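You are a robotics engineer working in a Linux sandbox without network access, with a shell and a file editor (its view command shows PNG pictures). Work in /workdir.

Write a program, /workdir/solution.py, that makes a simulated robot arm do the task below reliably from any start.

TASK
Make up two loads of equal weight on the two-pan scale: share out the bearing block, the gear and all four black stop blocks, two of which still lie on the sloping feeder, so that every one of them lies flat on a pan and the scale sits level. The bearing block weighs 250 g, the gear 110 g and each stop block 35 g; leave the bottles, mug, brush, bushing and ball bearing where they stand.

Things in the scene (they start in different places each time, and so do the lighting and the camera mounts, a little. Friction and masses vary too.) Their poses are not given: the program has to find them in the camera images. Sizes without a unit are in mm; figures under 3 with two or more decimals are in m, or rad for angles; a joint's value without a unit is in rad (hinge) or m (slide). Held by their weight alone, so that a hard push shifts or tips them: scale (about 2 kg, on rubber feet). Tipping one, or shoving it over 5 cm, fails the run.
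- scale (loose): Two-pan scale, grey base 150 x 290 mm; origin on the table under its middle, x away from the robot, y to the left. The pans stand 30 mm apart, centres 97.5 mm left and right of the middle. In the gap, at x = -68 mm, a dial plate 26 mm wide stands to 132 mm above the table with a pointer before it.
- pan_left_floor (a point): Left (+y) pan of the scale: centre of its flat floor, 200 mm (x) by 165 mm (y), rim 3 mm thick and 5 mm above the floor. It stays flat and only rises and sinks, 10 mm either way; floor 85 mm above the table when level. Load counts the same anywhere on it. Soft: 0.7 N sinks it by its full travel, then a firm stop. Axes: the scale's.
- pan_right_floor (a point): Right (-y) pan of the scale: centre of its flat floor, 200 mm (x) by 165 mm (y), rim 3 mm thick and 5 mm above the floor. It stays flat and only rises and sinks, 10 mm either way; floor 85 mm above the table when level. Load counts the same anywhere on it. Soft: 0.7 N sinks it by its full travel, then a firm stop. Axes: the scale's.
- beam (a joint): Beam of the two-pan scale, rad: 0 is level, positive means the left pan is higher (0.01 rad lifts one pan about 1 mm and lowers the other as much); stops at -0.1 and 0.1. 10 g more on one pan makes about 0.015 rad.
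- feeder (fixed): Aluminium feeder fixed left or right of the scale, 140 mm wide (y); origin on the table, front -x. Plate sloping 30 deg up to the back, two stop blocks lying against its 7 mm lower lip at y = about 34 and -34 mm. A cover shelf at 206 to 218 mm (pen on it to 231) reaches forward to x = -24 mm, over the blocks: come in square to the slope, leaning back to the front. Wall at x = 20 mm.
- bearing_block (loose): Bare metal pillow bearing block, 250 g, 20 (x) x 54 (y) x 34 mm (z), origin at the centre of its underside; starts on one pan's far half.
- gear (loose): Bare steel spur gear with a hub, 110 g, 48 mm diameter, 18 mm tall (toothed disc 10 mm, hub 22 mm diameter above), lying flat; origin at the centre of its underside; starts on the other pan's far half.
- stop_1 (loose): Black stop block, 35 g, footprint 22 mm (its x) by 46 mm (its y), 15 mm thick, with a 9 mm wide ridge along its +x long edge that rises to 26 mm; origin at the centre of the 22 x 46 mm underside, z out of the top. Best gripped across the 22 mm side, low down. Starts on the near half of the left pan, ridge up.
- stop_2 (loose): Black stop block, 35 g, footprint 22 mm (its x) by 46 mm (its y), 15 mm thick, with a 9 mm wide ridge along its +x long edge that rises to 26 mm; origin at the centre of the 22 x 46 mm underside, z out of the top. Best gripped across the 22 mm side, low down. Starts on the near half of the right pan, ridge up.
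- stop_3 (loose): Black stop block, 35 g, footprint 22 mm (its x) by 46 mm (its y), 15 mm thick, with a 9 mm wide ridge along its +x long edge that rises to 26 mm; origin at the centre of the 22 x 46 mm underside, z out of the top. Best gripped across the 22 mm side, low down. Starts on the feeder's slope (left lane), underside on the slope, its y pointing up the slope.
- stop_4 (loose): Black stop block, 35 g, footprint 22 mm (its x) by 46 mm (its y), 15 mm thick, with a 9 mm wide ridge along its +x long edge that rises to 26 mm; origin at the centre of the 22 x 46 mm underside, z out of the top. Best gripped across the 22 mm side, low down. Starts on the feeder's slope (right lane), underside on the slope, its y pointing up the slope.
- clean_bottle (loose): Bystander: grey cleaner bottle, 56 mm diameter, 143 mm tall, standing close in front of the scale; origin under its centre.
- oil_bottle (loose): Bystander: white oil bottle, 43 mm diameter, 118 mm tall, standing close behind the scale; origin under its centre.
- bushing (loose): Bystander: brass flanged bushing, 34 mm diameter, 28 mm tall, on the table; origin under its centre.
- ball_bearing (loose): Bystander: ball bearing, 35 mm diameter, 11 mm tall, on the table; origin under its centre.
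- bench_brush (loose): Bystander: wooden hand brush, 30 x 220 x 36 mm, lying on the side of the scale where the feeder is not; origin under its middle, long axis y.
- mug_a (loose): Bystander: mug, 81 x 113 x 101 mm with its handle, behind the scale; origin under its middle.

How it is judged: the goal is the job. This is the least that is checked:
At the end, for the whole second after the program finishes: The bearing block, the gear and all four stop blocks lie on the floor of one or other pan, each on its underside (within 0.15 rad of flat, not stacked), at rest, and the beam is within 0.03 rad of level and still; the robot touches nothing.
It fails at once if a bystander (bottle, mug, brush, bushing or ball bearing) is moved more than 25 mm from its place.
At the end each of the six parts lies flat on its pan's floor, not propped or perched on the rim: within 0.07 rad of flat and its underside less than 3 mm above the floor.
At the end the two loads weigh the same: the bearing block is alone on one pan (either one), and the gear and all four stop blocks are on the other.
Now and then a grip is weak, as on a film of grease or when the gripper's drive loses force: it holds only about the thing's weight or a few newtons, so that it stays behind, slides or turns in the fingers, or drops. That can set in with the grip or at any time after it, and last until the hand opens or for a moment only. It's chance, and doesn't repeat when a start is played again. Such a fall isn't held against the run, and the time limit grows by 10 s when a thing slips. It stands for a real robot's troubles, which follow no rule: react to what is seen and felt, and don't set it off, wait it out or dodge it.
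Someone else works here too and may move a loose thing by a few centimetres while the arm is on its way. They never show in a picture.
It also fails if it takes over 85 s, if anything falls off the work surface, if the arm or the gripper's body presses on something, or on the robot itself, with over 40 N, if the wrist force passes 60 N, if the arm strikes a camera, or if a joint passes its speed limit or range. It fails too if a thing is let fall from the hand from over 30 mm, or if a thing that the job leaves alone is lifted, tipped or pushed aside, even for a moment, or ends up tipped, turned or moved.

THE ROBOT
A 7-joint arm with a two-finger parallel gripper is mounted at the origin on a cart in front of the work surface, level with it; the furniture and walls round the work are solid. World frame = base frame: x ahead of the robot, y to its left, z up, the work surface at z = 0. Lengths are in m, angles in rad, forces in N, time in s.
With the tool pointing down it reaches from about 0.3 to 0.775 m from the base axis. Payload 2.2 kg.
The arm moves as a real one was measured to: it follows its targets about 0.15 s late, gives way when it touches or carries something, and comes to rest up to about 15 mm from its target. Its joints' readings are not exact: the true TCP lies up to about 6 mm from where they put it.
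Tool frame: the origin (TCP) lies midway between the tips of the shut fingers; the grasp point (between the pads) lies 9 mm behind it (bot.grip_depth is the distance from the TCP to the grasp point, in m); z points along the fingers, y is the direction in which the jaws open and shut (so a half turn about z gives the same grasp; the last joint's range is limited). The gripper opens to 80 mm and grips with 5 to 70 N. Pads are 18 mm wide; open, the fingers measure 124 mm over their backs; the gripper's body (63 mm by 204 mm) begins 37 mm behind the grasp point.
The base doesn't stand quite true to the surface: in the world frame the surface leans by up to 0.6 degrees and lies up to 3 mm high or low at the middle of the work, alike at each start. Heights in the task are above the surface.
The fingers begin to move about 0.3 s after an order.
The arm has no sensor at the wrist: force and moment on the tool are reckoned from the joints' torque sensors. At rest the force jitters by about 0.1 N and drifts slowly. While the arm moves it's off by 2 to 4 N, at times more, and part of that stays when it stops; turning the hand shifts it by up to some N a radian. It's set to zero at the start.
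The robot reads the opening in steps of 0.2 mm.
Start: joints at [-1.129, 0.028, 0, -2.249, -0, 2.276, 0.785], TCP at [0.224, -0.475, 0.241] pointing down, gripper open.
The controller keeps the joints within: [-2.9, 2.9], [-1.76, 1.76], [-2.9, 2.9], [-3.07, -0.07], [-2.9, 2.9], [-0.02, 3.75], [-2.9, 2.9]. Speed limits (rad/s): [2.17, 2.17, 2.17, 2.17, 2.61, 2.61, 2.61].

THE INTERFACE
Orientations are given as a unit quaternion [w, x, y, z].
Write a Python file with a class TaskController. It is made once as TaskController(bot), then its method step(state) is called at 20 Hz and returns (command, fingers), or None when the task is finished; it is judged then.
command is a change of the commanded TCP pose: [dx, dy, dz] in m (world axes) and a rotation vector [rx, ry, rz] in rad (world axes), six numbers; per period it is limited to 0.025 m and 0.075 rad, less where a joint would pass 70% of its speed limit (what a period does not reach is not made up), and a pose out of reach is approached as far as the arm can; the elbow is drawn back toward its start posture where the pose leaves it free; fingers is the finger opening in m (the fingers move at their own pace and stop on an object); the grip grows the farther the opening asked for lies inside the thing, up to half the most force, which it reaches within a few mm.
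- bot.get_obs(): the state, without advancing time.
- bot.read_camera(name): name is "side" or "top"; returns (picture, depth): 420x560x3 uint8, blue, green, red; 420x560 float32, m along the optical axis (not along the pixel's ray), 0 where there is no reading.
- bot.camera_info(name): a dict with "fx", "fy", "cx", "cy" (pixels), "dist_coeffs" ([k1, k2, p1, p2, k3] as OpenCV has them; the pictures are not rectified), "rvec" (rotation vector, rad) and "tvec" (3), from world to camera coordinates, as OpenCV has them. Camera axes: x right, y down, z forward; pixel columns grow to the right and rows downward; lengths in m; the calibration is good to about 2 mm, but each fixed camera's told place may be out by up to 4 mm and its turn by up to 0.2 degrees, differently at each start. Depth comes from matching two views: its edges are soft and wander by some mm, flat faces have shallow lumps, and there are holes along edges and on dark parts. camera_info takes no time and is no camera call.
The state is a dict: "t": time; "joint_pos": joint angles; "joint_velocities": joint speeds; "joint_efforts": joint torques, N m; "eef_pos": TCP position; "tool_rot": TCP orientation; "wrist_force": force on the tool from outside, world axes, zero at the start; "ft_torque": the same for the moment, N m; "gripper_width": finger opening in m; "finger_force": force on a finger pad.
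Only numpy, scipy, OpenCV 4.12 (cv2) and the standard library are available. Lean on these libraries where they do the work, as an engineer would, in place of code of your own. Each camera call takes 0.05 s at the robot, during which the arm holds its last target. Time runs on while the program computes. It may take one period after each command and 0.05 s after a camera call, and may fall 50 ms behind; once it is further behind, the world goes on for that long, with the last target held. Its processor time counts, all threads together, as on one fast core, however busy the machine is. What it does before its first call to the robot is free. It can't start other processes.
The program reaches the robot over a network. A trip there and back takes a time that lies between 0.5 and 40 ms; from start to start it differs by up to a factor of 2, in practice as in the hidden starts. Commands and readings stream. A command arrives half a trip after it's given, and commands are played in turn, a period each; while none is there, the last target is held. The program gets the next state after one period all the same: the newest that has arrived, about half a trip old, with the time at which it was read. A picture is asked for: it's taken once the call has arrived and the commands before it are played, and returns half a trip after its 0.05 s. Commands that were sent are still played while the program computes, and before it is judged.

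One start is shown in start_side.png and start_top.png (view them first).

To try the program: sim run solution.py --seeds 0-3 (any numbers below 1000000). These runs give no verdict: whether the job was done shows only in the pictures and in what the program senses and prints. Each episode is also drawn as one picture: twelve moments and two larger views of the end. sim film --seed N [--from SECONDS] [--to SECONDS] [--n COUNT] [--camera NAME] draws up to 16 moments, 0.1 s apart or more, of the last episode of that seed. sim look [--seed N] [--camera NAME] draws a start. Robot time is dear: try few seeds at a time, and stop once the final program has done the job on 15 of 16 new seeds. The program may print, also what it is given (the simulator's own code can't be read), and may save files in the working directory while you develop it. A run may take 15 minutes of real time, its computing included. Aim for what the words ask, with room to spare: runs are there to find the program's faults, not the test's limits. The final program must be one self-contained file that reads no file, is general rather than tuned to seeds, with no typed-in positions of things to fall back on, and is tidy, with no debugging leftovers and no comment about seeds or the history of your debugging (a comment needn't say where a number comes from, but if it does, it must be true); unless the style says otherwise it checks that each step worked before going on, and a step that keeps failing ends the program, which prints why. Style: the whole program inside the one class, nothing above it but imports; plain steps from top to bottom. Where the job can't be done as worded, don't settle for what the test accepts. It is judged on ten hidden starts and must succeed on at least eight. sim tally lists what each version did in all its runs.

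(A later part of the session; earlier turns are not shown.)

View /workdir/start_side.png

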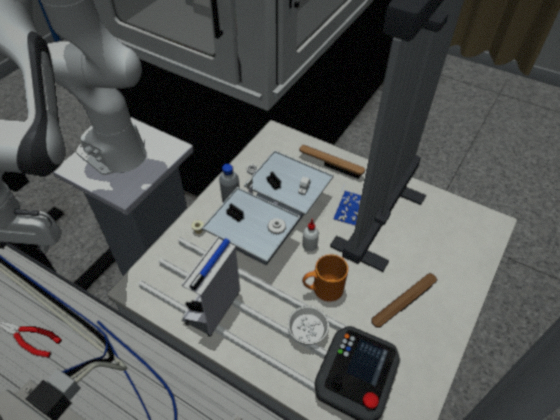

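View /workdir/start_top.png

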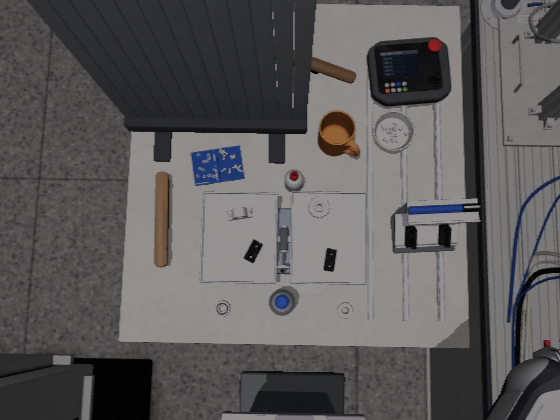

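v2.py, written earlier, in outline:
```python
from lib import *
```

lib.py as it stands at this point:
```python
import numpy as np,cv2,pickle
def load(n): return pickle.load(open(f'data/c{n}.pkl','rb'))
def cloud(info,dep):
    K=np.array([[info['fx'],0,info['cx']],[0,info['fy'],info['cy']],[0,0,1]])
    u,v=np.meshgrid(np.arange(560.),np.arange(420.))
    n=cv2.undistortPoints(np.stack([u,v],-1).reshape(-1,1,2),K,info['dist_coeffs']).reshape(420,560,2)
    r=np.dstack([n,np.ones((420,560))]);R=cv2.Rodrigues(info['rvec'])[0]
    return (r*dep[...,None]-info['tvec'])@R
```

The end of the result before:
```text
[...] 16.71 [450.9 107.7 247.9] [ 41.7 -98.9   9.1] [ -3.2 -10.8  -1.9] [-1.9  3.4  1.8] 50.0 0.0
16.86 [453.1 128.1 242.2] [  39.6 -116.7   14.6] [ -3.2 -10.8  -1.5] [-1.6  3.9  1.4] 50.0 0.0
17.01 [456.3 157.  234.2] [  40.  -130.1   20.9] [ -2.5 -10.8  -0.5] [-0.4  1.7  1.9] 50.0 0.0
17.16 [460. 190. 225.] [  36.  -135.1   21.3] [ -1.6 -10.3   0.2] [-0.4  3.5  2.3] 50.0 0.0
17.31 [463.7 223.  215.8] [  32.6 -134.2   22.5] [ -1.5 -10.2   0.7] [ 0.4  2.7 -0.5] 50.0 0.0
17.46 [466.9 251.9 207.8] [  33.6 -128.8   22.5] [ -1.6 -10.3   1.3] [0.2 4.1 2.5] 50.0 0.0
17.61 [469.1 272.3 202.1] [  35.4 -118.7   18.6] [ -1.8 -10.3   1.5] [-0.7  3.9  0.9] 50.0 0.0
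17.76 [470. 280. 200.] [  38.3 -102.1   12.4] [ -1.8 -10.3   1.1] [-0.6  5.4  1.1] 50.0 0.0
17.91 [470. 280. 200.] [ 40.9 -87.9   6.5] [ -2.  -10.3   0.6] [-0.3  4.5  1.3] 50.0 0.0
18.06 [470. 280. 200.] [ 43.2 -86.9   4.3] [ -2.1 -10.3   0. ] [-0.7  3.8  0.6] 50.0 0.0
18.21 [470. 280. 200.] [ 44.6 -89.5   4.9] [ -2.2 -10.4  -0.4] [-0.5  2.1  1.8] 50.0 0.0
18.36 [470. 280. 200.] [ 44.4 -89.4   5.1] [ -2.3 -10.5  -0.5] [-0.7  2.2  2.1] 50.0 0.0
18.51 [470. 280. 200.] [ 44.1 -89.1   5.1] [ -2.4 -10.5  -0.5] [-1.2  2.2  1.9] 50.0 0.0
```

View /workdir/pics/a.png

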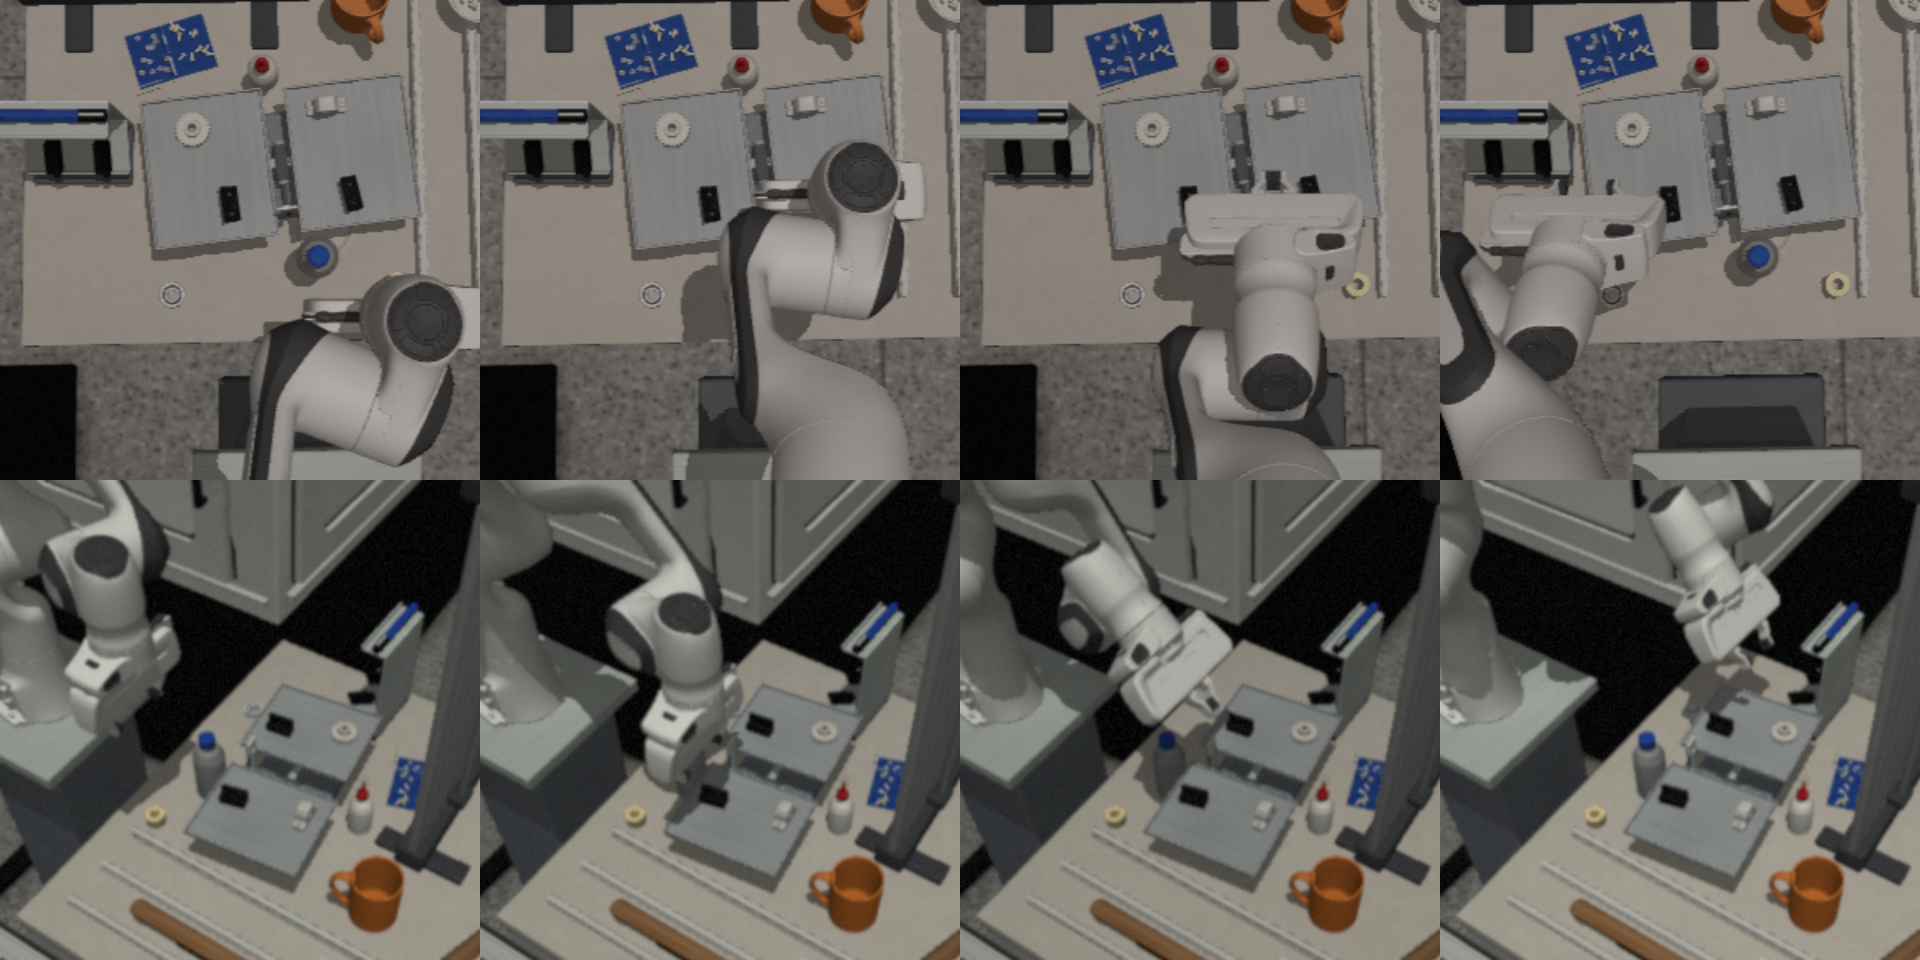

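```bash
cd /workdir; cat > v4.py <<'E'
from v2 import *
from scipy.spatial.transform import Rotation as Ro
log,pics=pickle.load(open('ident.pkl','rb'))
out=[]
for k in('top','side'):
  Ps=[];Cs=[]
  for d in pics[1:]:
    R=Ro.from_quat(d['st']['tool_rot'],scalar_first=True).as_matrix()
    dep=d[k][0][1];P=cloud(d[k+'_info'],dep)
    g=np.hypot(*np.gradient(dep));m=(dep>0)&(g<.005)&(P[...,2]>.16)
    L=(P[m]-d['st']['eef_pos'])@R;L[:,2]*=-1
    mm=(abs(L[:,0])<.12)&(abs(L[:,1])<.13)&(L[:,2]<.33)&(L[:,2]>-.02)
    Ps.append(L[mm]);Cs.append(d[k][0][0][m][mm])
  P=np.vstack(Ps);C=np.vstack(Cs)
  out+=[scat(P,C,0,2,(-.1,.1),(-.02,.33),2000),scat(P,C,1,2,(-.13,.13),(-.02,.33),2000)]
cv2.imwrite('pics/a.png',np.hstack(out))
E
python3 v4.py
```

View /workdir/pics/a.png

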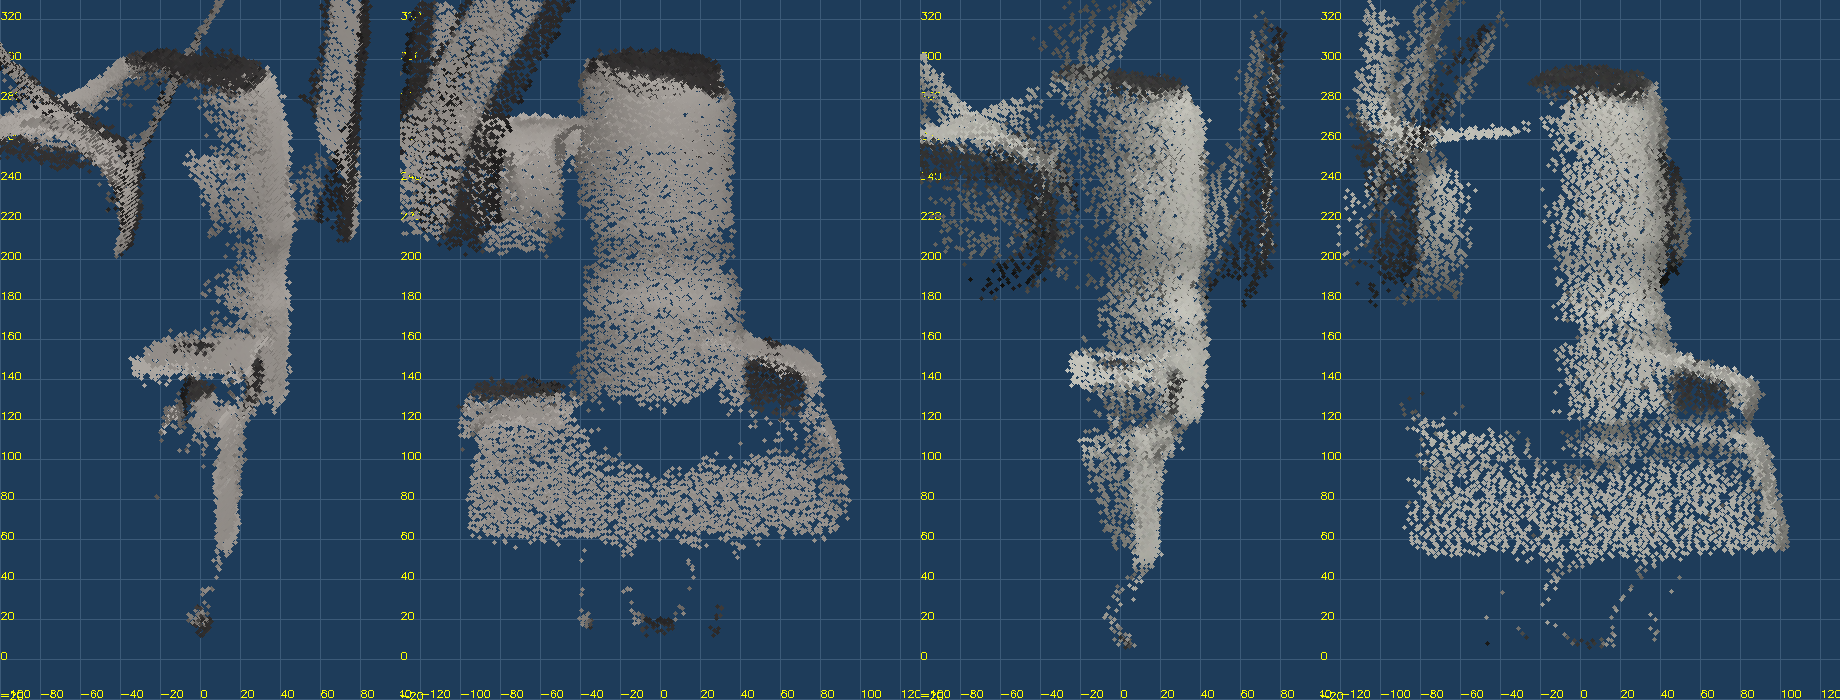

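```bash
cd /workdir; cat > solution.py <<'E'
import itertools
from collections import deque
from types import SimpleNamespace

import cv2
import numpy as np
from scipy import ndimage
from scipy.cluster.vq import kmeans2
from scipy.spatial.transform import Rotation


class TaskController:
    """Balances the scale by bringing every stop block to the gear's pan (110 + 4 x 35 = 250 g).

    The job is a loop: look, choose a block that is not yet in place, plan, pick, place.
    A block that slips or is dropped is simply found again by the next look.
    Poses are 4 x 4 matrices. Lengths are in m, with z measured from the table's plane.
    """

    PERIOD = 0.05
    LAG = 4                     # periods by which the arm follows its target
    SPEED = 0.30                # mean speeds of free moves, m/s and rad/s
    TURN_SPEED = 0.75
    TOUCH_SPEED = 0.02
    TOUCH_FORCE = 4.5
    BUMP_FORCE = 9.0
    FIRM_GRIP = 15.0
    TIP_HEIGHT = 0.004          # fingertips above the surface when gripping
    PAN_DIP = 0.004             # how far a block is pressed into the soft pan before release
    STAND_OFF = 0.06            # length of the straight approach along the fingers
    LOOK_X, LOOK_Z = 0.35, 0.23  # a hand held here does not hide the work from the top camera
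    MAX_ATTEMPTS = 9

    # Shapes, as boxes given by their lowest and highest corners.
    BLOCK = np.array([[[-11, -23, 0], [11, 23, 15]], [[2, -23, 0], [11, 23, 26]]]) / 1000
    BLOCK_MIDDLE = np.array([0.0, 0.0, 0.012])
    DIAL = np.array([[-77, -13, 85], [-65, 13, 132]]) / 1000
    FEEDER = np.array([[[-24, -70, 206], [28, 70, 218]], [[-8, -70, 218], [12, 70, 231]],
                       [[20, -70, 60], [28, 70, 206]]]) / 1000
    HAND = np.array([[[-22, -104, -80], [22, 104, -46]], [[-32, -104, -120], [32, 104, -80]],
                     [[-46, -104, -330], [46, 104, -120]]]) / 1000
    PAN_Y = 0.0975
    PAN_HALF = np.array([0.100, 0.0825])
    SLOPE = np.radians(30)

    # The ways a block can rest, as rotation vectors from lying on its underside,
    # with the number of pick-and-place moves that bring it back onto its underside.
    RESTS = {"underside": ((0, 0, 0), 0),
             "ridge side": ((0, np.pi / 2, 0), 1),
             "low side": ((0, -np.pi / 2, 0), 1),
             "front end": ((np.pi / 2, 0, 0), 1),
             "back end": ((-np.pi / 2, 0, 0), 1),
             "top": ((0, np.radians(-140), 0), 2)}

    def __init__(self, bot):
        self.bot = bot
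        self.random = np.random.default_rng(0)
        self.cameras = {name: self.camera_model(name) for name in ("top", "side")}
        self.table = np.zeros(3)        # z = table . (x, y, 1) in the world frame
        self.touch_offset = 0.0         # the arm's height reading less the camera's
        self.last_view = None
        self.fingers = 0.08
        self.state = None
        self.program = self.run()

    def step(self, state):
        self.state = state
        try:
            return next(self.program, None)
        except RuntimeError as reason:
            print(f"Stopped: {reason}")
            return None

    def say(self, text):
        print(f"{self.state['t']:5.1f} s  {text}")

    # ------------------------------------------------------------------ the job

    def run(self):
        # 1. Survey from the start pose. The gear is the lighter part, so its pan stands higher.
        self.level_table()
        self.target = self.hand_pose()
        self.trail = deque([self.target] * self.LAG, maxlen=self.LAG)
        scene = self.look()
        if abs(scene.floor[1] - scene.floor[-1]) < 0.010:
            raise RuntimeError("cannot tell the gear's pan: the scale is not tilted")
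        self.goal = max(scene.floor, key=scene.floor.get)

        for attempt in range(self.MAX_ATTEMPTS + 1):
            # 2. Choose a block that does not yet lie flat on the gear's pan.
            block = self.next_block(scene)
            if block is None:
                break
            if attempt == self.MAX_ATTEMPTS:
                raise RuntimeError(f"a block is still not in place after {attempt} attempts")

            # 3. Plan a grip and a free spot, then pick the block up and set it down.
            plan = self.plan_transfer(scene, block)
            self.say(f"fetching the block lying on its {block.rest} on the {block.place}")
            if (yield from self.pick(scene, block, plan)):
                yield from self.place(scene, block, plan)

            # 4. Stand back and see what has come of it.
            scene = yield from self.stand_back_and_look(scene)

        # 5. Check that the beam comes to rest level.
        yield from self.confirm_level(scene)
        self.say("done: four blocks lie with the gear and the scale is level")

    def next_block(self, scene):
        """Blocks on the pans come first; the feeder's inner block last, when the gear's pan is lowest."""
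        waiting = [b for b in scene.blocks if not self.is_in_place(scene, b)]
        if not waiting and len(scene.blocks) < 4:
            raise RuntimeError(f"only {len(scene.blocks)} of the four stop blocks can be seen")
        return min(waiting, default=None,
                   key=lambda b: (b.place == "feeder", -abs(b.pose[1, 3] - scene.scale[1, 3])))

    def is_in_place(self, scene, block):
        corners = self.to_frame(scene.scale, self.from_frame(block.pose, self.corners(self.BLOCK[:1])))
        overhang = np.abs(corners[:, :2] - [0, self.goal * self.PAN_Y]) - self.PAN_HALF
        return (block.rest == "underside" and overhang.max() < -0.002
                and abs(block.pose[2, 3] - scene.floor[self.goal]) < 0.005)

    def pick(self, scene, block, plan):
        """Returns whether the block is in the hand, clear of where it lay."""
        self.fingers = plan.opening
        hover = self.backed_off(plan.grasp, plan.stand_off)
        yield from self.travel(scene, hover, [b for b in scene.blocks])
        yield from self.settle(0.002)
        if self.has_moved(scene, block):
            self.say("the block has been moved")
            return False

        touched = yield from self.feel_for_surface(plan)
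        gripped = touched and (yield from self.grip(plan.width))
        if not gripped:
            self.fingers = plan.opening
            yield from self.wait(0.6)
        yield from self.move(hover, speed=0.08)
        return gripped and self.is_holding()

    def feel_for_surface(self, plan):
        """Comes in along the fingers until their tips touch, then lifts them to gripping height."""
        if not (yield from self.move(self.backed_off(plan.grasp, 0.012), speed=0.05, guard=self.BUMP_FORCE)):
            self.say("bumped into something on the way in")
            return False
        touched = yield from self.creep(0.012 + plan.to_surface + 0.014)
        contact = self.hand_pose()
        depth = self.to_frame(plan.grasp, contact[:3, 3])[2] - plan.to_surface
        if not touched or depth < -0.011:
            self.say("the fingertips did not meet the surface where it was seen")
            return False
        grasp = self.backed_off(plan.grasp, -depth)
        yield from self.move(grasp, speed=0.1)
        yield from self.settle(0.0012)
        if plan.sets_height:
            self.shift_heights(depth * plan.grasp[2, 2])
        self.say(f"touch {depth*1000:.1f} offset {self.touch_offset*1000:.1f}")
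        return True

    def grip(self, width):
        """Shuts the fingers and checks that they hold the block firmly; grips anew if they do not."""
        opening = self.fingers
        for _ in range(3):
            self.fingers = 0.0
            yield from self.wait(0.45)
            for _ in range(16):
                before = self.state["gripper_width"]
                yield from self.wait(0.1)
                if abs(self.state["gripper_width"] - before) < 0.0005:
                    break
            yield from self.wait(0.1)
            if abs(self.state["gripper_width"] - width) > 0.006:
                self.say(f"the fingers stopped at {self.state['gripper_width'] * 1000:.0f} mm")
                return False
            if self.state["finger_force"] > self.FIRM_GRIP:
                return True
            self.say("the grip is weak")
            self.fingers = opening
            yield from self.wait(0.7)
        return False

    def is_holding(self):
        if self.state["gripper_width"] < 0.005:
            self.say("the block slipped out of the fingers")
        return self.state["gripper_width"] >= 0.005

    def place(self, scene, block, plan):
        hover = self.backed_off(plan.release, 0.05)
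        others = [b for b in scene.blocks if b is not block]
        yield from self.travel(scene, hover, others, load=plan.block_in_hand)
        if not self.is_holding():
            return
        yield from self.settle(0.003)
        if (yield from self.move(plan.release, speed=0.045, guard=self.BUMP_FORCE)):
            yield from self.settle(0.002)
        else:
            self.say("the block met something early")
        self.fingers = plan.width + 0.012
        yield from self.wait(0.7)
        yield from self.move(hover, speed=0.06)

    def stand_back_and_look(self, scene):
        """Looks with the hand drawn back, and from either side if the arm might hide a block."""
        for y in (np.clip(self.target[1, 3], -0.2, 0.2), 0.3, -0.3):
            yield from self.travel(scene, self.pose([self.LOOK_X, y, self.LOOK_Z], (np.pi, 0, 0)), scene.blocks)
            yield from self.wait(0.15)
            scene = self.look()
            if len(scene.blocks) == 4:
                break
        return scene

    def confirm_level(self, scene):
        angles = []
        for _ in range(12):
            angles.append((scene.floor[1] - scene.floor[-1]) / (2 * self.PAN_Y))
            if len(angles) >= 3 and np.abs(angles[-3:]).max() < 0.025 and np.ptp(angles[-3:]) < 0.005:
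                self.say(f"beam {np.round(angles,4)}")
                return
            yield from self.wait(0.3)
            scene = self.find_scale(self.top_view())
        raise RuntimeError(f"the beam does not come to rest level: {angles[-1]:.3f} rad")

    # ------------------------------------------------------------------ moving

    def hand_pose(self):
        x, y, z = self.state["eef_pos"]
        turn = Rotation.from_quat(self.state["tool_rot"], scalar_first=True)
        return self.pose([x, y, z - self.table @ (x, y, 1) - self.touch_offset], turn.as_rotvec())

    def shift_heights(self, rise):
        """Takes up a measured difference between the arm's heights and the camera's."""
        self.touch_offset += rise
        self.target = self.pose([0, 0, -rise]) @ self.target
        self.trail.extend([self.target] * self.LAG)

    def command(self, target, gain=0.08, free_axis=None):
        """One period: step to the target, and work off what the arm has fallen short of earlier ones."""
        error = self.difference(self.hand_pose(), self.trail[0])
        if free_axis is not None:
            error[:3] -= free_axis * (free_axis @ error[:3])
        change = self.difference(self.target, target) + gain * error
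        change[2] += self.table[:2] @ change[:2]
        self.target = target
        self.trail.append(target)
        return change, self.fingers

    def wait(self, seconds):
        for _ in range(round(seconds / self.PERIOD)):
            yield self.command(self.target, gain=0.0)

    def settle(self, tolerance):
        for count in range(24):
            error = self.difference(self.hand_pose(), self.target)
            if count >= self.LAG and np.linalg.norm(error[:3]) < tolerance and np.linalg.norm(error[3:]) < 0.015:
                return
            yield self.command(self.target, gain=0.15)

    def move(self, goal, speed, bow=(0, 0, 0), guard=np.inf):
        """Moves smoothly to the goal. Returns False if a force over the guard stopped it."""
        start, force = self.target, self.state["wrist_force"]
        way = self.difference(start, goal)
        length = np.hypot(np.linalg.norm(way[:3]), 2.5 * np.linalg.norm(bow))
        seconds = max(length / speed, np.linalg.norm(way[3:]) / self.TURN_SPEED, 2.2 * np.sqrt(length), 0.1)
        steps = int(np.ceil(seconds / self.PERIOD))
        shares = np.arange(1, steps + 1) / steps
        for target in self.path(start, goal, bow, shares ** 2 * (3 - 2 * shares)):
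            yield self.command(target)
            if np.linalg.norm(self.state["wrist_force"] - force) > guard:
                yield self.command(self.backed_off(self.hand_pose(), 0.002), gain=0.0)
                self.trail.extend([self.target] * self.LAG)
                return False
        return True

    def creep(self, distance):
        """Advances slowly along the fingers. Returns whether they met something."""
        axis = self.target[:3, 2]
        pushes = []
        for _ in range(int(distance / self.TOUCH_SPEED / self.PERIOD) + self.LAG):
            pushes.append(-self.state["wrist_force"] @ axis)
            if pushes[-1] - np.median(pushes[:6]) > self.TOUCH_FORCE:
                return True
            yield self.command(self.backed_off(self.target, -self.TOUCH_SPEED * self.PERIOD), free_axis=axis)
        return False

    def travel(self, scene, goal, blocks, load=None):
        yield from self.move(goal, self.SPEED, bow=self.plan_route(scene, goal, blocks, load))

    def path(self, start, goal, bow, shares):
        """Poses between start and goal, bowed away from the straight line."""
        way = self.difference(start, goal)
        poses = np.tile(np.eye(4), (len(shares), 1, 1))
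        poses[:, :3, :3] = Rotation.from_rotvec(np.outer(shares, way[3:])).as_matrix() @ start[:3, :3]
        poses[:, :3, 3] = start[:3, 3] + np.outer(shares, way[:3]) + np.outer(1 - (2 * shares - 1) ** 4, bow)
        return poses

    # ------------------------------------------------------------------ planning

    def plan_route(self, scene, goal, blocks, load):
        """The smallest bow, up and toward the robot, that keeps the hand and its load clear."""
        points = self.obstacles(scene, blocks).solid
        points = points[points[:, 2] > min(self.target[2, 3], goal[2, 3]) - 0.06]
        shape = np.vstack([self.HAND, self.finger_boxes(max(self.fingers, 0.03))])

        def crowding(bow):
            poses = self.path(self.target, goal, bow, np.linspace(0.08, 0.92, 12))
            room = min(self.clearance(p, shape, points) for p in poses)
            if load is not None:
                room = min(room, *(self.clearance(p @ load, self.BLOCK, points) for p in poses))
            return 30 * max(0.018 - room, 0), bow

        bows = [np.array([-back, 0, up]) for back in (0, 0.025, 0.05) for up in (0, 0.015, 0.03, 0.05, 0.08, 0.12)]
        return self.cheapest([(np.linalg.norm(bow), bow) for bow in bows], crowding)[1]

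    def plan_transfer(self, scene, block):
        """Chooses the grip on the block and the pose in which to let go of it."""
        around = self.obstacles(scene, [b for b in scene.blocks if b is not block])
        rests = [name for name, (_, moves) in self.RESTS.items() if moves <= self.RESTS[block.rest][1]]
        best = None
        for rest in sorted(rests, key=lambda name: self.RESTS[name][1]):
            detour = 6.0 * self.RESTS[rest][1]
            if best is not None and best[0] < detour:
                break
            cost, plan = self.plan_grip(scene, block, rest, around)
            if plan is not None:
                cost += detour + self.plan_release(scene, plan, rest, around)
                if best is None or cost < best[0]:
                    best = (cost, plan)
        if best is None or min(best[1].room, best[1].release_room) < 0.001:
            raise RuntimeError(f"the hand has no room to move the block on the {block.place}")
        return best[1]

    def plan_grip(self, scene, block, rest, around):
        """Searches grips across the block's width or length, leaning as little as the room allows."""
        middle = self.from_frame(block.pose, self.BLOCK_MIDDLE)
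        solid = self.near(around.solid, middle, 0.25)
        raised = np.vstack([self.near(around.raised, middle, 0.09), self.block_points(block)])
        up_after = Rotation.from_rotvec(self.RESTS[rest][0]).as_matrix()[2]
        options = []
        for axis, width in ((0, 0.022), (1, 0.046)):
            jaws = block.pose[:3, axis]
            if abs(jaws @ block.normal) > 0.5 or abs(up_after[axis]) > 0.5:
                continue
            along = np.cross(jaws, block.normal)
            along /= np.linalg.norm(along)
            square = np.column_stack([-along, np.cross(block.normal, along), -block.normal])
            if square[1, 1] > 0.2:
                square = square * [-1, -1, 1]
            reach = np.ptp(self.corners(self.BLOCK) @ block.pose[:3, :3].T @ along) / 2
            shifts = np.array([0, -0.5, 0.5, -1, 1]) * max(reach - 0.013, 0.002)
            leans = np.radians([0, -8, 8, -16, 16, -24, 24, -35, 35, -45, 45])
            for lean, roll in itertools.product(leans, np.radians([0, -5, 5, -10, 10])):
                turn = square @ Rotation.from_euler("XY", [roll, lean]).as_matrix()
                lean_after = np.arccos(np.clip(-up_after @ block.pose[:3, :3].T @ turn[:, 2], -1, 1))
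                if lean_after > np.radians(62) or not self.is_comfortable(turn, middle):
                    continue
                cost = 1.0 * axis + 2 * lean ** 2 + 2 * lean_after ** 2 + 9 * abs(roll)
                options += [(cost + 40 * abs(shift), (turn, middle + shift * along, width)) for shift in shifts]

        def crowding(option):
            turn, centre, width = option
            grasp = np.eye(4)
            grasp[:3, :3], grasp[:3, 3] = turn, centre
            openings = np.minimum(width + np.array([0.034, 0.026, 0.018]), 0.08)
            tips = self.from_frame(grasp, self.corners(self.finger_boxes(openings[1])[:2]))
            gap = ((tips - block.foot) @ block.normal).min()
            grasp = self.backed_off(grasp, (gap - self.TIP_HEIGHT) / (turn[:, 2] @ block.normal))
            to_surface = self.TIP_HEIGHT / -(turn[:, 2] @ block.normal)
            lowest = self.backed_off(grasp, -to_surface)
            finger_rooms = [self.clearance(lowest, self.finger_boxes(w), raised) for w in openings]
            room = min(self.clearance(lowest, self.HAND, solid), max(finger_rooms))
            return self.crowding_cost(room), SimpleNamespace(
                grasp=grasp, to_surface=to_surface, width=width, opening=openings[np.argmax(finger_rooms)], room=room,
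                block_in_hand=np.linalg.inv(grasp) @ block.pose,
                stand_off=0.09 if block.place == "feeder" else self.STAND_OFF,
                sets_height=block.place == "low pan")

        return self.cheapest(options, crowding)

    def plan_release(self, scene, plan, rest, around):
        """Adds to the plan a free spot on the gear's pan, toward its edges so that room is left for more."""
        lying = self.pose([0, 0, 0], self.RESTS[rest][0])
        hand = lying @ np.linalg.inv(plan.block_in_hand)
        excess = np.arccos(-hand[2, 2]) - np.radians(42)
        if excess > 0:      # let go slightly tilted: the block settles the rest of the way
            axis = np.cross(hand[:3, 2], [0, 0, -1])
            lying = self.pose([0, 0, 0], axis / np.linalg.norm(axis) * excess) @ lying
            hand = lying @ np.linalg.inv(plan.block_in_hand)
        fingers = self.finger_boxes(plan.width + 0.012)
        lowest = min(self.from_frame(lying, self.corners(self.BLOCK))[:, 2].min(),
                     self.from_frame(hand, self.corners(fingers))[:, 2].min())
        hand = self.pose([*-self.from_frame(lying, self.BLOCK_MIDDLE)[:2], -lowest]) @ hand
        hand = self.pose([0, 0, 0], (0, 0, -np.arctan2(hand[0, 1], -hand[1, 1]))) @ hand

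        floor = scene.floor[self.goal]
        centre = self.from_frame(scene.scale, np.array([0, self.goal * self.PAN_Y, floor]))
        solid, raised = self.near(around.solid, centre, 0.35), self.near(around.raised, centre, 0.14)
        options = []
        for yaw in np.radians([0, -30, 30, -60, 60, -90, 90]):
            turned = self.pose([0, 0, 0], (0, 0, yaw)) @ hand
            if not self.is_comfortable(scene.scale[:3, :3] @ turned[:3, :3], centre):
                continue
            for x, y in itertools.product(np.linspace(-0.06, 0.06, 13), np.linspace(-0.045, 0.045, 9)):
                cost = 0.6 * abs(yaw) + 5 * (0.105 - abs(x) - abs(y))
                options.append((cost, (turned, [x, y + self.goal * self.PAN_Y, floor])))

        def crowding(option):
            turned, spot = option
            release = scene.scale @ self.pose(spot) @ turned
            close = self.near(raised, release[:3, 3], 0.065)
            room = min(self.clearance(release @ plan.block_in_hand, self.BLOCK, close) - 0.003,
                       self.clearance(release, fingers, close) + 0.002)
            release[2, 3] -= self.PAN_DIP
            if room > 0:
                room = min(room, self.clearance(release, self.HAND, solid))
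            return self.crowding_cost(room), (release, room)

        cost, found = self.cheapest(options, crowding)
        plan.release, plan.release_room = found or (None, -np.inf)
        return cost

    @staticmethod
    def is_comfortable(turn, position):
        """Keeps away from the stretched wrist that leaning far back toward the robot needs."""
        return turn[:2, 2] @ position[:2] / np.linalg.norm(position[:2]) < np.sin(np.radians(36)) and turn[2, 2] < -0.65

    @staticmethod
    def crowding_cost(room):
        return 8 * (max(0.013 - room, 0) / 0.010) ** 2

    @staticmethod
    def cheapest(options, evaluate):
        """Of (cost, option) pairs, the one that is cheapest once evaluate() has added its own cost."""
        best = (np.inf, None)
        for cost, option in sorted(options, key=lambda pair: pair[0]):
            if cost >= best[0]:
                break
            extra, result = evaluate(option)
            if cost + extra < best[0]:
                best = (cost + extra, result)
        return best

    def obstacles(self, scene, blocks):
        """Points on the things that stand up from a surface, and on those and the surfaces together."""
        raised = np.vstack([scene.fixtures, *(self.block_points(b) for b in blocks)])
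        return SimpleNamespace(raised=raised, solid=np.vstack([raised, scene.surfaces]))

    def block_points(self, block):
        return self.from_frame(block.pose, self.box_points(self.BLOCK))

    @staticmethod
    def finger_boxes(opening):
        half = opening / 2
        return np.array([[[-0.010, half, -0.016], [0.010, half + 0.013, 0]],
                         [[-0.010, -half - 0.013, -0.016], [0.010, -half, 0]],
                         [[-0.011, half, -0.046], [0.011, half + 0.022, -0.016]],
                         [[-0.011, -half - 0.022, -0.046], [0.011, -half, -0.016]]])

    def clearance(self, pose, boxes, points):
        """Least distance from the points to the boxes, negative for a point inside."""
        local = np.ascontiguousarray(self.to_frame(pose, points).T)
        gaps = np.abs(local - boxes.mean(axis=1)[..., None]) - (boxes[:, 1] - boxes[:, 0])[..., None] / 2
        deepest = gaps.max(axis=1).min(initial=1.0)
        if deepest < 0:
            return deepest
        return np.sqrt((np.maximum(gaps, 0) ** 2).sum(axis=1).min(initial=1.0))

    # ------------------------------------------------------------------ seeing

    def camera_model(self, name):
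        """The camera's position and, for each pixel, the ray that depth is a multiple of."""
        info = self.bot.camera_info(name)
        matrix = np.array([[info["fx"], 0, info["cx"]], [0, info["fy"], info["cy"]], [0, 0, 1]])
        pixels = np.dstack(np.meshgrid(np.arange(560.0), np.arange(420.0)))
        flat = cv2.undistortPoints(pixels.reshape(-1, 1, 2), matrix, np.asarray(info["dist_coeffs"]))
        turn = Rotation.from_rotvec(info["rvec"]).as_matrix()
        rays = np.dstack([flat.reshape(420, 560, 2), np.ones((420, 560))]) @ turn
        return SimpleNamespace(origin=-turn.T @ info["tvec"], rays=rays.astype(np.float32))

    def photograph(self, name, count):
        """Brightness and 3D point of each pixel (NaN without depth), averaged over several pictures."""
        pictures, depths = zip(*(self.bot.read_camera(name) for _ in range(count)))
        readings = np.count_nonzero(depths, axis=0)
        depth = np.sum(depths, axis=0) / np.where(readings > 0, readings, np.nan).astype(np.float32)
        camera = self.cameras[name]
        brightness = np.mean([np.maximum.reduce(cv2.split(p)) for p in pictures], axis=0, dtype=np.float32)
        return SimpleNamespace(brightness=brightness,
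                               points=camera.origin.astype(np.float32) + camera.rays * depth[..., None])

    def level_table(self):
        """Fits the table's plane and makes the cameras report heights above it."""
        points = self.photograph("top", 1).points[::3, ::3].reshape(-1, 3)
        points = points[(np.abs(points[:, 0] - 0.58) < 0.22) & (np.abs(points[:, 1]) < 0.36)]
        terms = np.column_stack([points[:, :2], np.ones(len(points))])
        for band in (0.015, 0.008, 0.004, 0.003):
            on_table = np.abs(points[:, 2] - terms @ self.table) < band
            self.table = np.linalg.lstsq(terms[on_table], points[on_table, 2], rcond=None)[0]
        for camera in self.cameras.values():
            camera.origin[2] -= self.table @ (*camera.origin[:2], 1)
            camera.rays[..., 2] -= camera.rays[..., :2] @ self.table[:2]

    def top_view(self):
        """The view from above; what the arm hides is filled in from the view before."""
        view = self.photograph("top", 2)
        view.hidden = cv2.dilate(np.uint8(view.points[..., 2] > 0.25), np.ones((11, 11))) > 0
        view.hidden &= ~(view.points[..., 0] > self.LOOK_X + 0.12)
        if self.last_view is not None:
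            view.points[view.hidden] = self.last_view.points[view.hidden]
        else:
            view.points[view.hidden] = np.nan
        self.last_view = view
        return view

    def look(self):
        view = self.top_view()
        side = self.photograph("side", 1)
        scene = self.find_scale(view)
        scene.views = {"top": view, "side": side}
        self.find_feeder(view, scene)
        self.map_surfaces(view, scene)
        self.find_blocks(view, scene)
        self.map_obstacles(view, scene)
        return scene

    def on_plane(self, mask, height):
        """Where the top camera's rays through the masked pixels meet a level plane."""
        camera = self.cameras["top"]
        rays = camera.rays[mask]
        return (camera.origin + rays * ((height - camera.origin[2]) / rays[:, 2:]))[:, :2]

    def find_scale(self, view):
        """The pans are the two large flat things at about the height of a pan."""
        x, y, z = np.moveaxis(view.points, -1, 0)
        mask = np.uint8(ndimage.binary_fill_holes((z > 0.06) & (z < 0.15) & (x > 0.3) & (np.abs(y) < 0.3)))
        mask = cv2.morphologyEx(mask, cv2.MORPH_OPEN, cv2.getStructuringElement(cv2.MORPH_ELLIPSE, (37, 37)))
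        count, labels, stats, _ = cv2.connectedComponentsWithStats(mask)
        pans = []
        for label in 1 + np.argsort(-stats[1:, cv2.CC_STAT_AREA])[:2]:
            floor = np.nanmedian(z[labels == label])
            pans.append((self.on_plane(labels == label, floor).mean(axis=0), float(floor)))
        if len(pans) < 2 or abs(np.linalg.norm(pans[0][0] - pans[1][0]) - 2 * self.PAN_Y) > 0.012:
            raise RuntimeError("the scale's two pans cannot be found")
        (right, right_floor), (left, left_floor) = sorted(pans, key=lambda pan: pan[0][1])
        yaw = np.arctan2(right[0] - left[0], left[1] - right[1])
        return SimpleNamespace(scale=self.pose([*(left + right) / 2, 0], (0, 0, yaw)),
                               floor={1: left_floor, -1: right_floor})

    def find_feeder(self, view, scene):
        """The shelf gives the feeder's place and heading; the plate between the lanes, the slope's height."""
        x, y, z = np.moveaxis(view.points, -1, 0)
        mask = (z > 0.17) & (z < 0.245) & (np.abs(x - scene.scale[0, 3]) < 0.13) & (np.abs(y) < 0.48)
        count, labels, stats, _ = cv2.connectedComponentsWithStats(np.uint8(mask))
        if count < 2 or stats[1:, cv2.CC_STAT_AREA].max() < 800:
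            raise RuntimeError("the feeder cannot be found")
        shelf = self.on_plane(labels == 1 + stats[1:, cv2.CC_STAT_AREA].argmax(), 0.218)
        across = np.linalg.eigh(np.cov(shelf.T))[1][:, 0]
        across *= np.sign(across[0])
        front = np.percentile((shelf - shelf.mean(axis=0)) @ across, 1)
        origin = shelf.mean(axis=0) + across * (front + 0.024)
        scene.feeder = self.pose([*origin, 0], (0, 0, np.arctan2(across[1], across[0])))
        local = self.to_frame(scene.feeder, view.points[np.abs(y - origin[1]) < 0.08])
        plate = local[(np.abs(local[:, 0] + 0.040) < 0.010) & (local[:, 2] > 0.02) & (local[:, 2] < 0.1)]
        if len(plate) < 50:
            raise RuntimeError("the feeder's slope cannot be seen")
        height = np.percentile(plate[:, 2] - plate[:, 0] * np.tan(self.SLOPE), 35)
        scene.slope = scene.feeder @ self.pose([0, 0, height], (0, -self.SLOPE, 0))

    def map_surfaces(self, view, scene):
        """For each pixel, the surface under it and its height above that surface."""
        x, y, z = np.moveaxis(view.points, -1, 0)
        scene.area = (x > 0.3) & (x < scene.scale[0, 3] + 0.25) & (np.abs(y) < 0.46) & (z > -0.02) & (z < 0.45)
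        points = view.points[scene.area]
        on_scale, on_feeder = self.to_frame(scene.scale, points), self.to_frame(scene.feeder, points)
        scene.supports = [("table", np.eye(4)), ("feeder", scene.slope)]
        support = np.zeros(len(points), int)
        support[(np.abs(on_feeder[:, 0] + 0.016) < 0.052) & (np.abs(on_feeder[:, 1]) < 0.08)] = 1
        for side, floor in scene.floor.items():
            inside = (np.abs(on_scale[:, 0]) < 0.110) & (np.abs(side * on_scale[:, 1] - 0.095) < 0.095)
            support[inside] = len(scene.supports)
            scene.supports.append(("low pan" if floor < scene.floor[-side] - 0.01 else "high pan",
                                   self.pose([0, 0, floor])))
        planes = np.array([np.linalg.inv(frame)[2] for _, frame in scene.supports])[support]
        scene.support, scene.rise = np.full(z.shape, -1), np.full(z.shape, np.nan)
        scene.support[scene.area] = support
        scene.rise[scene.area] = (planes[:, :3] * points).sum(axis=1) + planes[:, 3]

    def find_blocks(self, view, scene):
        """Stop blocks are dark patches that stand on a surface and fit the block's shape."""
        pan_brightness = np.median(view.brightness[scene.support >= 2])
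        scene.dark_level = 0.48 * pan_brightness
        dark = (view.brightness < scene.dark_level) & ~view.hidden
        standing = dark & (scene.rise > 0.006) & (scene.rise < 0.055) & (view.points[..., 0] < scene.scale[0, 3] + 0.14)
        mask = cv2.morphologyEx(np.uint8(standing), cv2.MORPH_CLOSE, np.ones((3, 3)))
        mask = cv2.morphologyEx(mask, cv2.MORPH_OPEN, np.ones((4, 4)))
        count, labels, stats, _ = cv2.connectedComponentsWithStats(mask)
        patches = []
        for label in range(1, count):
            pixels = np.argwhere(labels == label)
            if 60 < len(pixels) <= 370:
                patches.append(pixels)
            elif 370 < len(pixels) < 700:       # two blocks that touch
                halves = kmeans2(pixels.astype(float), 2, minit="++", seed=0)[1]
                patches += [pixels[halves == 0], pixels[halves == 1]]
        blocks = [self.fit_block(view, scene, pixels, mask) for pixels in patches]
        scene.candidates = blocks
        scene.blocks = sorted((b for b in blocks if b.misfit < 1.0), key=lambda b: b.misfit)[:4]

    def fit_block(self, view, scene, pixels, all_patches):
        """Finds the resting pose whose rendered outline and heights best match a dark patch."""
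        camera = self.cameras["top"]
        rows, columns = pixels.T
        window = np.s_[max(rows.min() - 5, 0):rows.max() + 6, max(columns.min() - 5, 0):columns.max() + 6]
        patch = np.zeros(all_patches.shape, np.uint8)
        patch[rows, columns] = 1
        place, support = scene.supports[np.bincount(np.maximum(scene.support[rows, columns], 0)).argmax()]

        brightness, rise = view.brightness[window], self.to_frame(support, view.points[window])[..., 2]
        inside = patch[window] > 0
        usable = ~(rise > 0.055) & ~view.hidden[window] & (inside | (all_patches[window] == 0))
        black = np.median(brightness[inside])
        ground = max(np.percentile(brightness[usable & ~inside], 35), black + 10)
        darkness = np.clip(1.3 - 1.6 * (brightness - black) / (ground - black), 0, 1)
        measured = inside & np.isfinite(rise)
        origin, rays = self.to_frame(support, camera.origin), camera.rays[window] @ support[:3, :3]
        centre = np.nanmean(self.to_frame(support, view.points[rows, columns]), axis=0)[:2]

        def poses_of(rest, values):
            """Poses on the support from rows of (x, y, lift, yaw)."""
            lying = self.pose([0, 0, 0], self.RESTS[rest][0])
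            corners = self.from_frame(lying, self.corners(self.BLOCK))
            lying[:3, 3] = [*-(corners.min(axis=0) + corners.max(axis=0))[:2] / 2, -corners[:, 2].min()]
            poses = np.tile(np.eye(4), (len(values), 1, 1))
            poses[:, :3, :3] = Rotation.from_rotvec(np.outer(values[:, 3], [0, 0, 1])).as_matrix()
            poses[:, :3, 3] = values[:, :3]
            return poses @ lying

        def misfits(rest, values):
            heights = self.render(poses_of(rest, values), origin, rays)
            outline = (((heights > 0) - darkness)[:, usable] ** 2).sum(axis=1) / len(pixels)
            blurred = ndimage.gaussian_filter(heights, (0, 1.4, 1.4), truncate=2.5)
            return outline + 0.1 * np.mean(((blurred - rise)[:, measured] / 0.003) ** 2, axis=1)

        def refine(rest, values, spread, rounds):
            for _ in range(rounds):
                trials = np.vstack([values, values + spread * self.random.normal(size=(23, 4))])
                trials[:, 2] = np.maximum(trials[:, 2], -0.002)
                scores = misfits(rest, trials)
                values, spread = trials[scores.argmin()], spread * 0.7
            return scores.min(), rest, values

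        heading = np.linalg.eigh(np.cov((rays[inside][:, :2] / rays[inside][:, 2:]).T))[1][:, 0]
        yaws = np.arctan2(heading[1], heading[0]) + np.arange(8) * np.pi / 4
        starts = np.column_stack([np.tile([*centre, 0], (8, 1)), yaws])
        guesses = []
        for rest in self.RESTS:
            scores = misfits(rest, starts)
            guesses += [(scores[i], rest, starts[i]) for i in np.argsort(scores)[:2]]
        spread = np.array([0.0018, 0.0018, 0.001, 0.09])
        fits = [refine(rest, values, spread, 2) for _, rest, values in sorted(guesses, key=lambda g: g[0])[:5]]
        fits = [refine(rest, values, spread / 2, 3) for _, rest, values in sorted(fits, key=lambda f: f[0])[:2]]
        misfit, rest, values = min(fits, key=lambda f: f[0])
        return SimpleNamespace(pose=support @ poses_of(rest, values[None])[0], rest=rest, place=place, misfit=misfit,
                               normal=support[:3, 2], foot=self.from_frame(support, values[:3] * [1, 1, 0]),
                               pixels=pixels, fits=fits)

    def render(self, poses, origin, rays):
        """For each pose of the block, the height at which each ray meets it; 0 for a miss."""
        turns = poses[:, :3, :3].transpose(0, 2, 1).astype(np.float32)
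        starts = turns @ (origin - poses[:, :3, 3]).astype(np.float32)[..., None]
        inverse = 1 / (turns @ rays.reshape(-1, 3).T.astype(np.float32) + 1e-9)
        nearest = np.full((len(poses), inverse.shape[2]), np.inf, np.float32)
        for low, high in self.BLOCK.astype(np.float32):
            a, b = (low[:, None] - starts) * inverse, (high[:, None] - starts) * inverse
            enter, leave = np.minimum(a, b).max(axis=1), np.maximum(a, b).min(axis=1)
            nearest = np.where(enter < leave, np.minimum(nearest, enter), nearest)
        heights = np.where(np.isfinite(nearest), origin[2] + nearest * rays[..., 2].ravel(), 0)
        return heights.reshape(len(poses), *rays.shape[:2]).astype(np.float32)

    def map_obstacles(self, view, scene):
        """Obstacle points from the depth picture, with the thin parts that it blurs added from their sizes."""
        blocks = np.zeros(scene.area.shape, np.uint8)
        for block in scene.blocks:
            blocks[tuple(block.pixels.T)] = 1
        seen = scene.area & (cv2.dilate(blocks, np.ones((9, 9))) == 0)
        raised = seen & (scene.rise > 0.005) & (scene.support != 1)
        raised[1::2] = raised[:, 1::2] = False
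        things = view.points[raised]
        on_feeder = self.to_frame(scene.feeder, things)
        things = things[(np.abs(on_feeder[:, 0] - 0.005) > 0.075) | (np.abs(on_feeder[:, 1]) > 0.095)]
        parts = [things, self.from_frame(scene.scale, self.box_points(self.DIAL[None])),
                 self.from_frame(scene.feeder, self.box_points(self.FEEDER, 0.012))]
        for side, floor in scene.floor.items():
            rim = self.box_points(np.array([[[*-self.PAN_HALF, 0.005], [*self.PAN_HALF, 0.005]]]))
            rim = rim[(np.abs(rim[:, :2]) > self.PAN_HALF - 0.001).any(axis=1)]
            parts.append(self.from_frame(scene.scale, rim + [0, side * self.PAN_Y, floor]))
        scene.fixtures = np.vstack(parts)
        scene.surfaces = view.points[::7, ::7][(scene.rise <= 0.005)[::7, ::7]]

    def has_moved(self, scene, block):
        """Whether either camera now sees bright ground where it saw the block."""
        middle = self.from_frame(block.pose, self.BLOCK_MIDDLE)
        for name, before in scene.views.items():
            now = self.photograph(name, 1)
            was_block = before.brightness < scene.dark_level
            was_block[was_block] = np.linalg.norm(before.points[was_block] - middle, axis=1) < 0.03
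            covered = cv2.dilate(np.uint8(now.points[..., 2] > before.points[..., 2] + 0.015), np.ones((7, 7))) > 0
            visible = was_block & ~covered
            change = now.brightness[visible] - before.brightness[visible]
            self.say(f"{name} {was_block.sum()} {visible.sum()} {np.count_nonzero(change > 0.5 * scene.dark_level)}")
            if np.count_nonzero(change > 0.5 * scene.dark_level) > max(8, 0.2 * visible.sum()):
                return True
        return False

    # ------------------------------------------------------------------ geometry

    @staticmethod
    def pose(position, rotation_vector=None):
        pose = np.eye(4)
        pose[:3, 3] = position
        if rotation_vector is not None:
            pose[:3, :3] = Rotation.from_rotvec(rotation_vector).as_matrix()
        return pose

    def backed_off(self, hand, distance):
        return hand @ self.pose([0, 0, -distance])

    @staticmethod
    def difference(start, goal):
        turn = Rotation.from_matrix(goal[:3, :3] @ start[:3, :3].T)
        return np.concatenate([goal[:3, 3] - start[:3, 3], turn.as_rotvec()])

    @staticmethod
    def to_frame(frame, points):
        return (points - frame[:3, 3]) @ frame[:3, :3]

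    @staticmethod
    def from_frame(frame, points):
        return points @ frame[:3, :3].T + frame[:3, 3]

    @staticmethod
    def near(points, centre, radius):
        return points[(points[:, 0] - centre[0]) ** 2 + (points[:, 1] - centre[1]) ** 2 < radius ** 2]

    @staticmethod
    def corners(boxes):
        return np.array([corner for box in boxes for corner in itertools.product(*box.T)])

    @staticmethod
    def box_points(boxes, spacing=0.008):
        grids = [np.meshgrid(*(np.linspace(a, b, int(np.ceil((b - a) / spacing)) + 1) for a, b in box.T))
                 for box in boxes]
        return np.vstack([np.reshape(grid, (3, -1)).T for grid in grids])
E
cat > off.py <<'E'
import sys,time,importlib;from lib import *
from solution import TaskController as T
from scipy.spatial.transform import Rotation as Ro
np.set_printoptions(precision=1,suppress=True,linewidth=200)
class Bot:
    def __init__(s,d):s.d=d;s.i=0
    def camera_info(s,n):return s.d[n+'_info']
    def read_camera(s,n):s.i+=1;return s.d[n][s.i%len(s.d[n])]
def yaw(P):return np.degrees(np.arctan2(P[1,0],P[0,0]))
def eul(P):return Ro.from_matrix(P[:3,:3]@np.diag([1,-1,-1])).as_euler('ZYX',degrees=True)
if __name__=='__main__':
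  for n in range(8):
    d=load(n);c=T(Bot(d));c.state=d['st'];t=time.process_time();c.level_table();s=c.look();t=time.process_time()-t
    print(n,'t%.2f'%t,'scale',s.scale[:2,3]*1e3,'%.1f'%yaw(s.scale),np.array(list(s.floor.values()))*1e3,'feeder',s.feeder[:2,3]*1e3,'%.1f'%yaw(s.feeder),'%.1f'%(s.slope[2,3]*1e3))
    for b in s.candidates:
        F=s.slope if b.place=='feeder' else s.scale
        L=np.linalg.inv(F)@b.pose
        print('    ',b.place,b.rest,len(b.pixels),'%.2f'%b.misfit,L[:3,3]*1e3,'%.0f'%yaw(L),[(f[1],round(float(f[0]),2)) for f in b.fits])
    c.goal=max(s.floor,key=s.floor.get)
    for k in range(3):
        b=c.next_block(s);t=time.process_time();p=c.plan_transfer(s,b);t=time.process_time()-t
        print('   plan t%.2f'%t,b.place,'w',p.width,'open %.0f'%(p.opening*1e3),eul(p.grasp),'room %.1f'%(p.room*1e3),'inhand',p.block_in_hand[:3,3]*1e3,'rel',c.to_frame(s.scale,p.release[:3,3])*1e3,eul(p.release),'room %.1f'%(p.release_room*1e3),end='')
        c.target=c.backed_off(p.grasp,p.stand_off);c.fingers=0;t=time.process_time()
        print(' bow',c.plan_route(s,c.backed_off(p.release,.05),[o for o in s.blocks if o is not b],p.block_in_hand)*1e3,'t%.2f'%(time.process_time()-t))
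        b.pose=p.release@p.block_in_hand;b.pose[2,3]=s.floor[c.goal];b.place='high pan'
E
OMP_NUM_THREADS=1 OPENBLAS_NUM_THREADS=1 python3 off.py
```

```text
0 t0.08 scale [545.   33.9] 6.1 [94.3 74.5] feeder [588.3 303.2] -1.3 70.3
     feeder low side 255 0.54 [-30.8  53.9   9.3] 84 [('low side', 0.54), ('top', 0.61)]
     feeder underside 233 0.40 [-28.8 -25.6  -1.9] -93 [('underside', 0.4), ('top', 0.81)]
     low pan ridge side 216 0.15 [-58.2 -75.3  85.4] -83 [('ridge side', 0.15), ('underside', 0.18)]
     high pan underside 242 0.13 [-51.1  72.6  93.8] 89 [('underside', 0.13), ('ridge side', 0.24)]
   plan t0.01 low pan w 0.046 open 80 [-86.7  44.1 -14. ] room 11.8 inhand [-9.2  0.  21.5] rel [-37.1 135.4 113.2] [-23.9 -42.    0. ] room 14.4 bow [ 0.  0. 50.] t0.03
   plan t0.37 high pan w 0.022 open 40 [ 71.7 -23.6  10.9] room 6.6 inhand [-0.1  1.5 -6.2] rel [-26.7 131.8  97.9] [-26.9 -23.3   7.7] room 12.0 bow [ 0.  0. 15.] t0.01
   plan t0.11 high pan w 0.022 open 40 [-22.4 -15.9  -5.2] room 5.7 inhand [ 1.5 -1.  -9.8] rel [  1.3 129.3  95.6] [  7.5 -15.9  -5.2] room 12.5 bow [0. 0. 0.] t0.00
1 t0.07 scale [524.2   4.6] 1.4 [95.4 75.2] feeder [602.2 301.9] -4.0 71.5
     feeder ridge side 200 0.60 [-30.   47.8  10.5] -92 [('ridge side', 0.6), ('low side', 0.64)]
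     feeder ridge side 178 0.68 [-27.3 -21.4  10.8] -92 [('ridge side', 0.68), ('low side', 0.75)]
     high pan underside 186 0.18 [-36.1  64.   94.4] 86 [('underside', 0.18), ('ridge side', 0.33)]
     low pan underside 203 0.16 [-56.7 -87.7  74.5] 73 [('underside', 0.16), ('ridge side', 0.32)]
   plan t0.03 low pan w 0.022 open 56 [-15.9  16.    0. ] room 9.6 inhand [12.9 -0.   4.1] rel [-61.3 131.2  98.8] [ 1.4 16.  -0. ] room 13.8 bow [ 0.  0. 15.] t0.01
Traceback (most recent call last):
  File "/workdir/off.py", line 21, in <module>
    b=c.next_block(s);t=time.process_time();p=c.plan_transfer(s,b);t=time.process_time()-t
                                              ~~~~~~~~~~~~~~~^^^^^
  File "/workdir/solution.py", line 330, in plan_transfer
    raise RuntimeError(f"the hand has no room to move the block on the {block.place}")
RuntimeError: the hand has no room to move the block on the feeder
```

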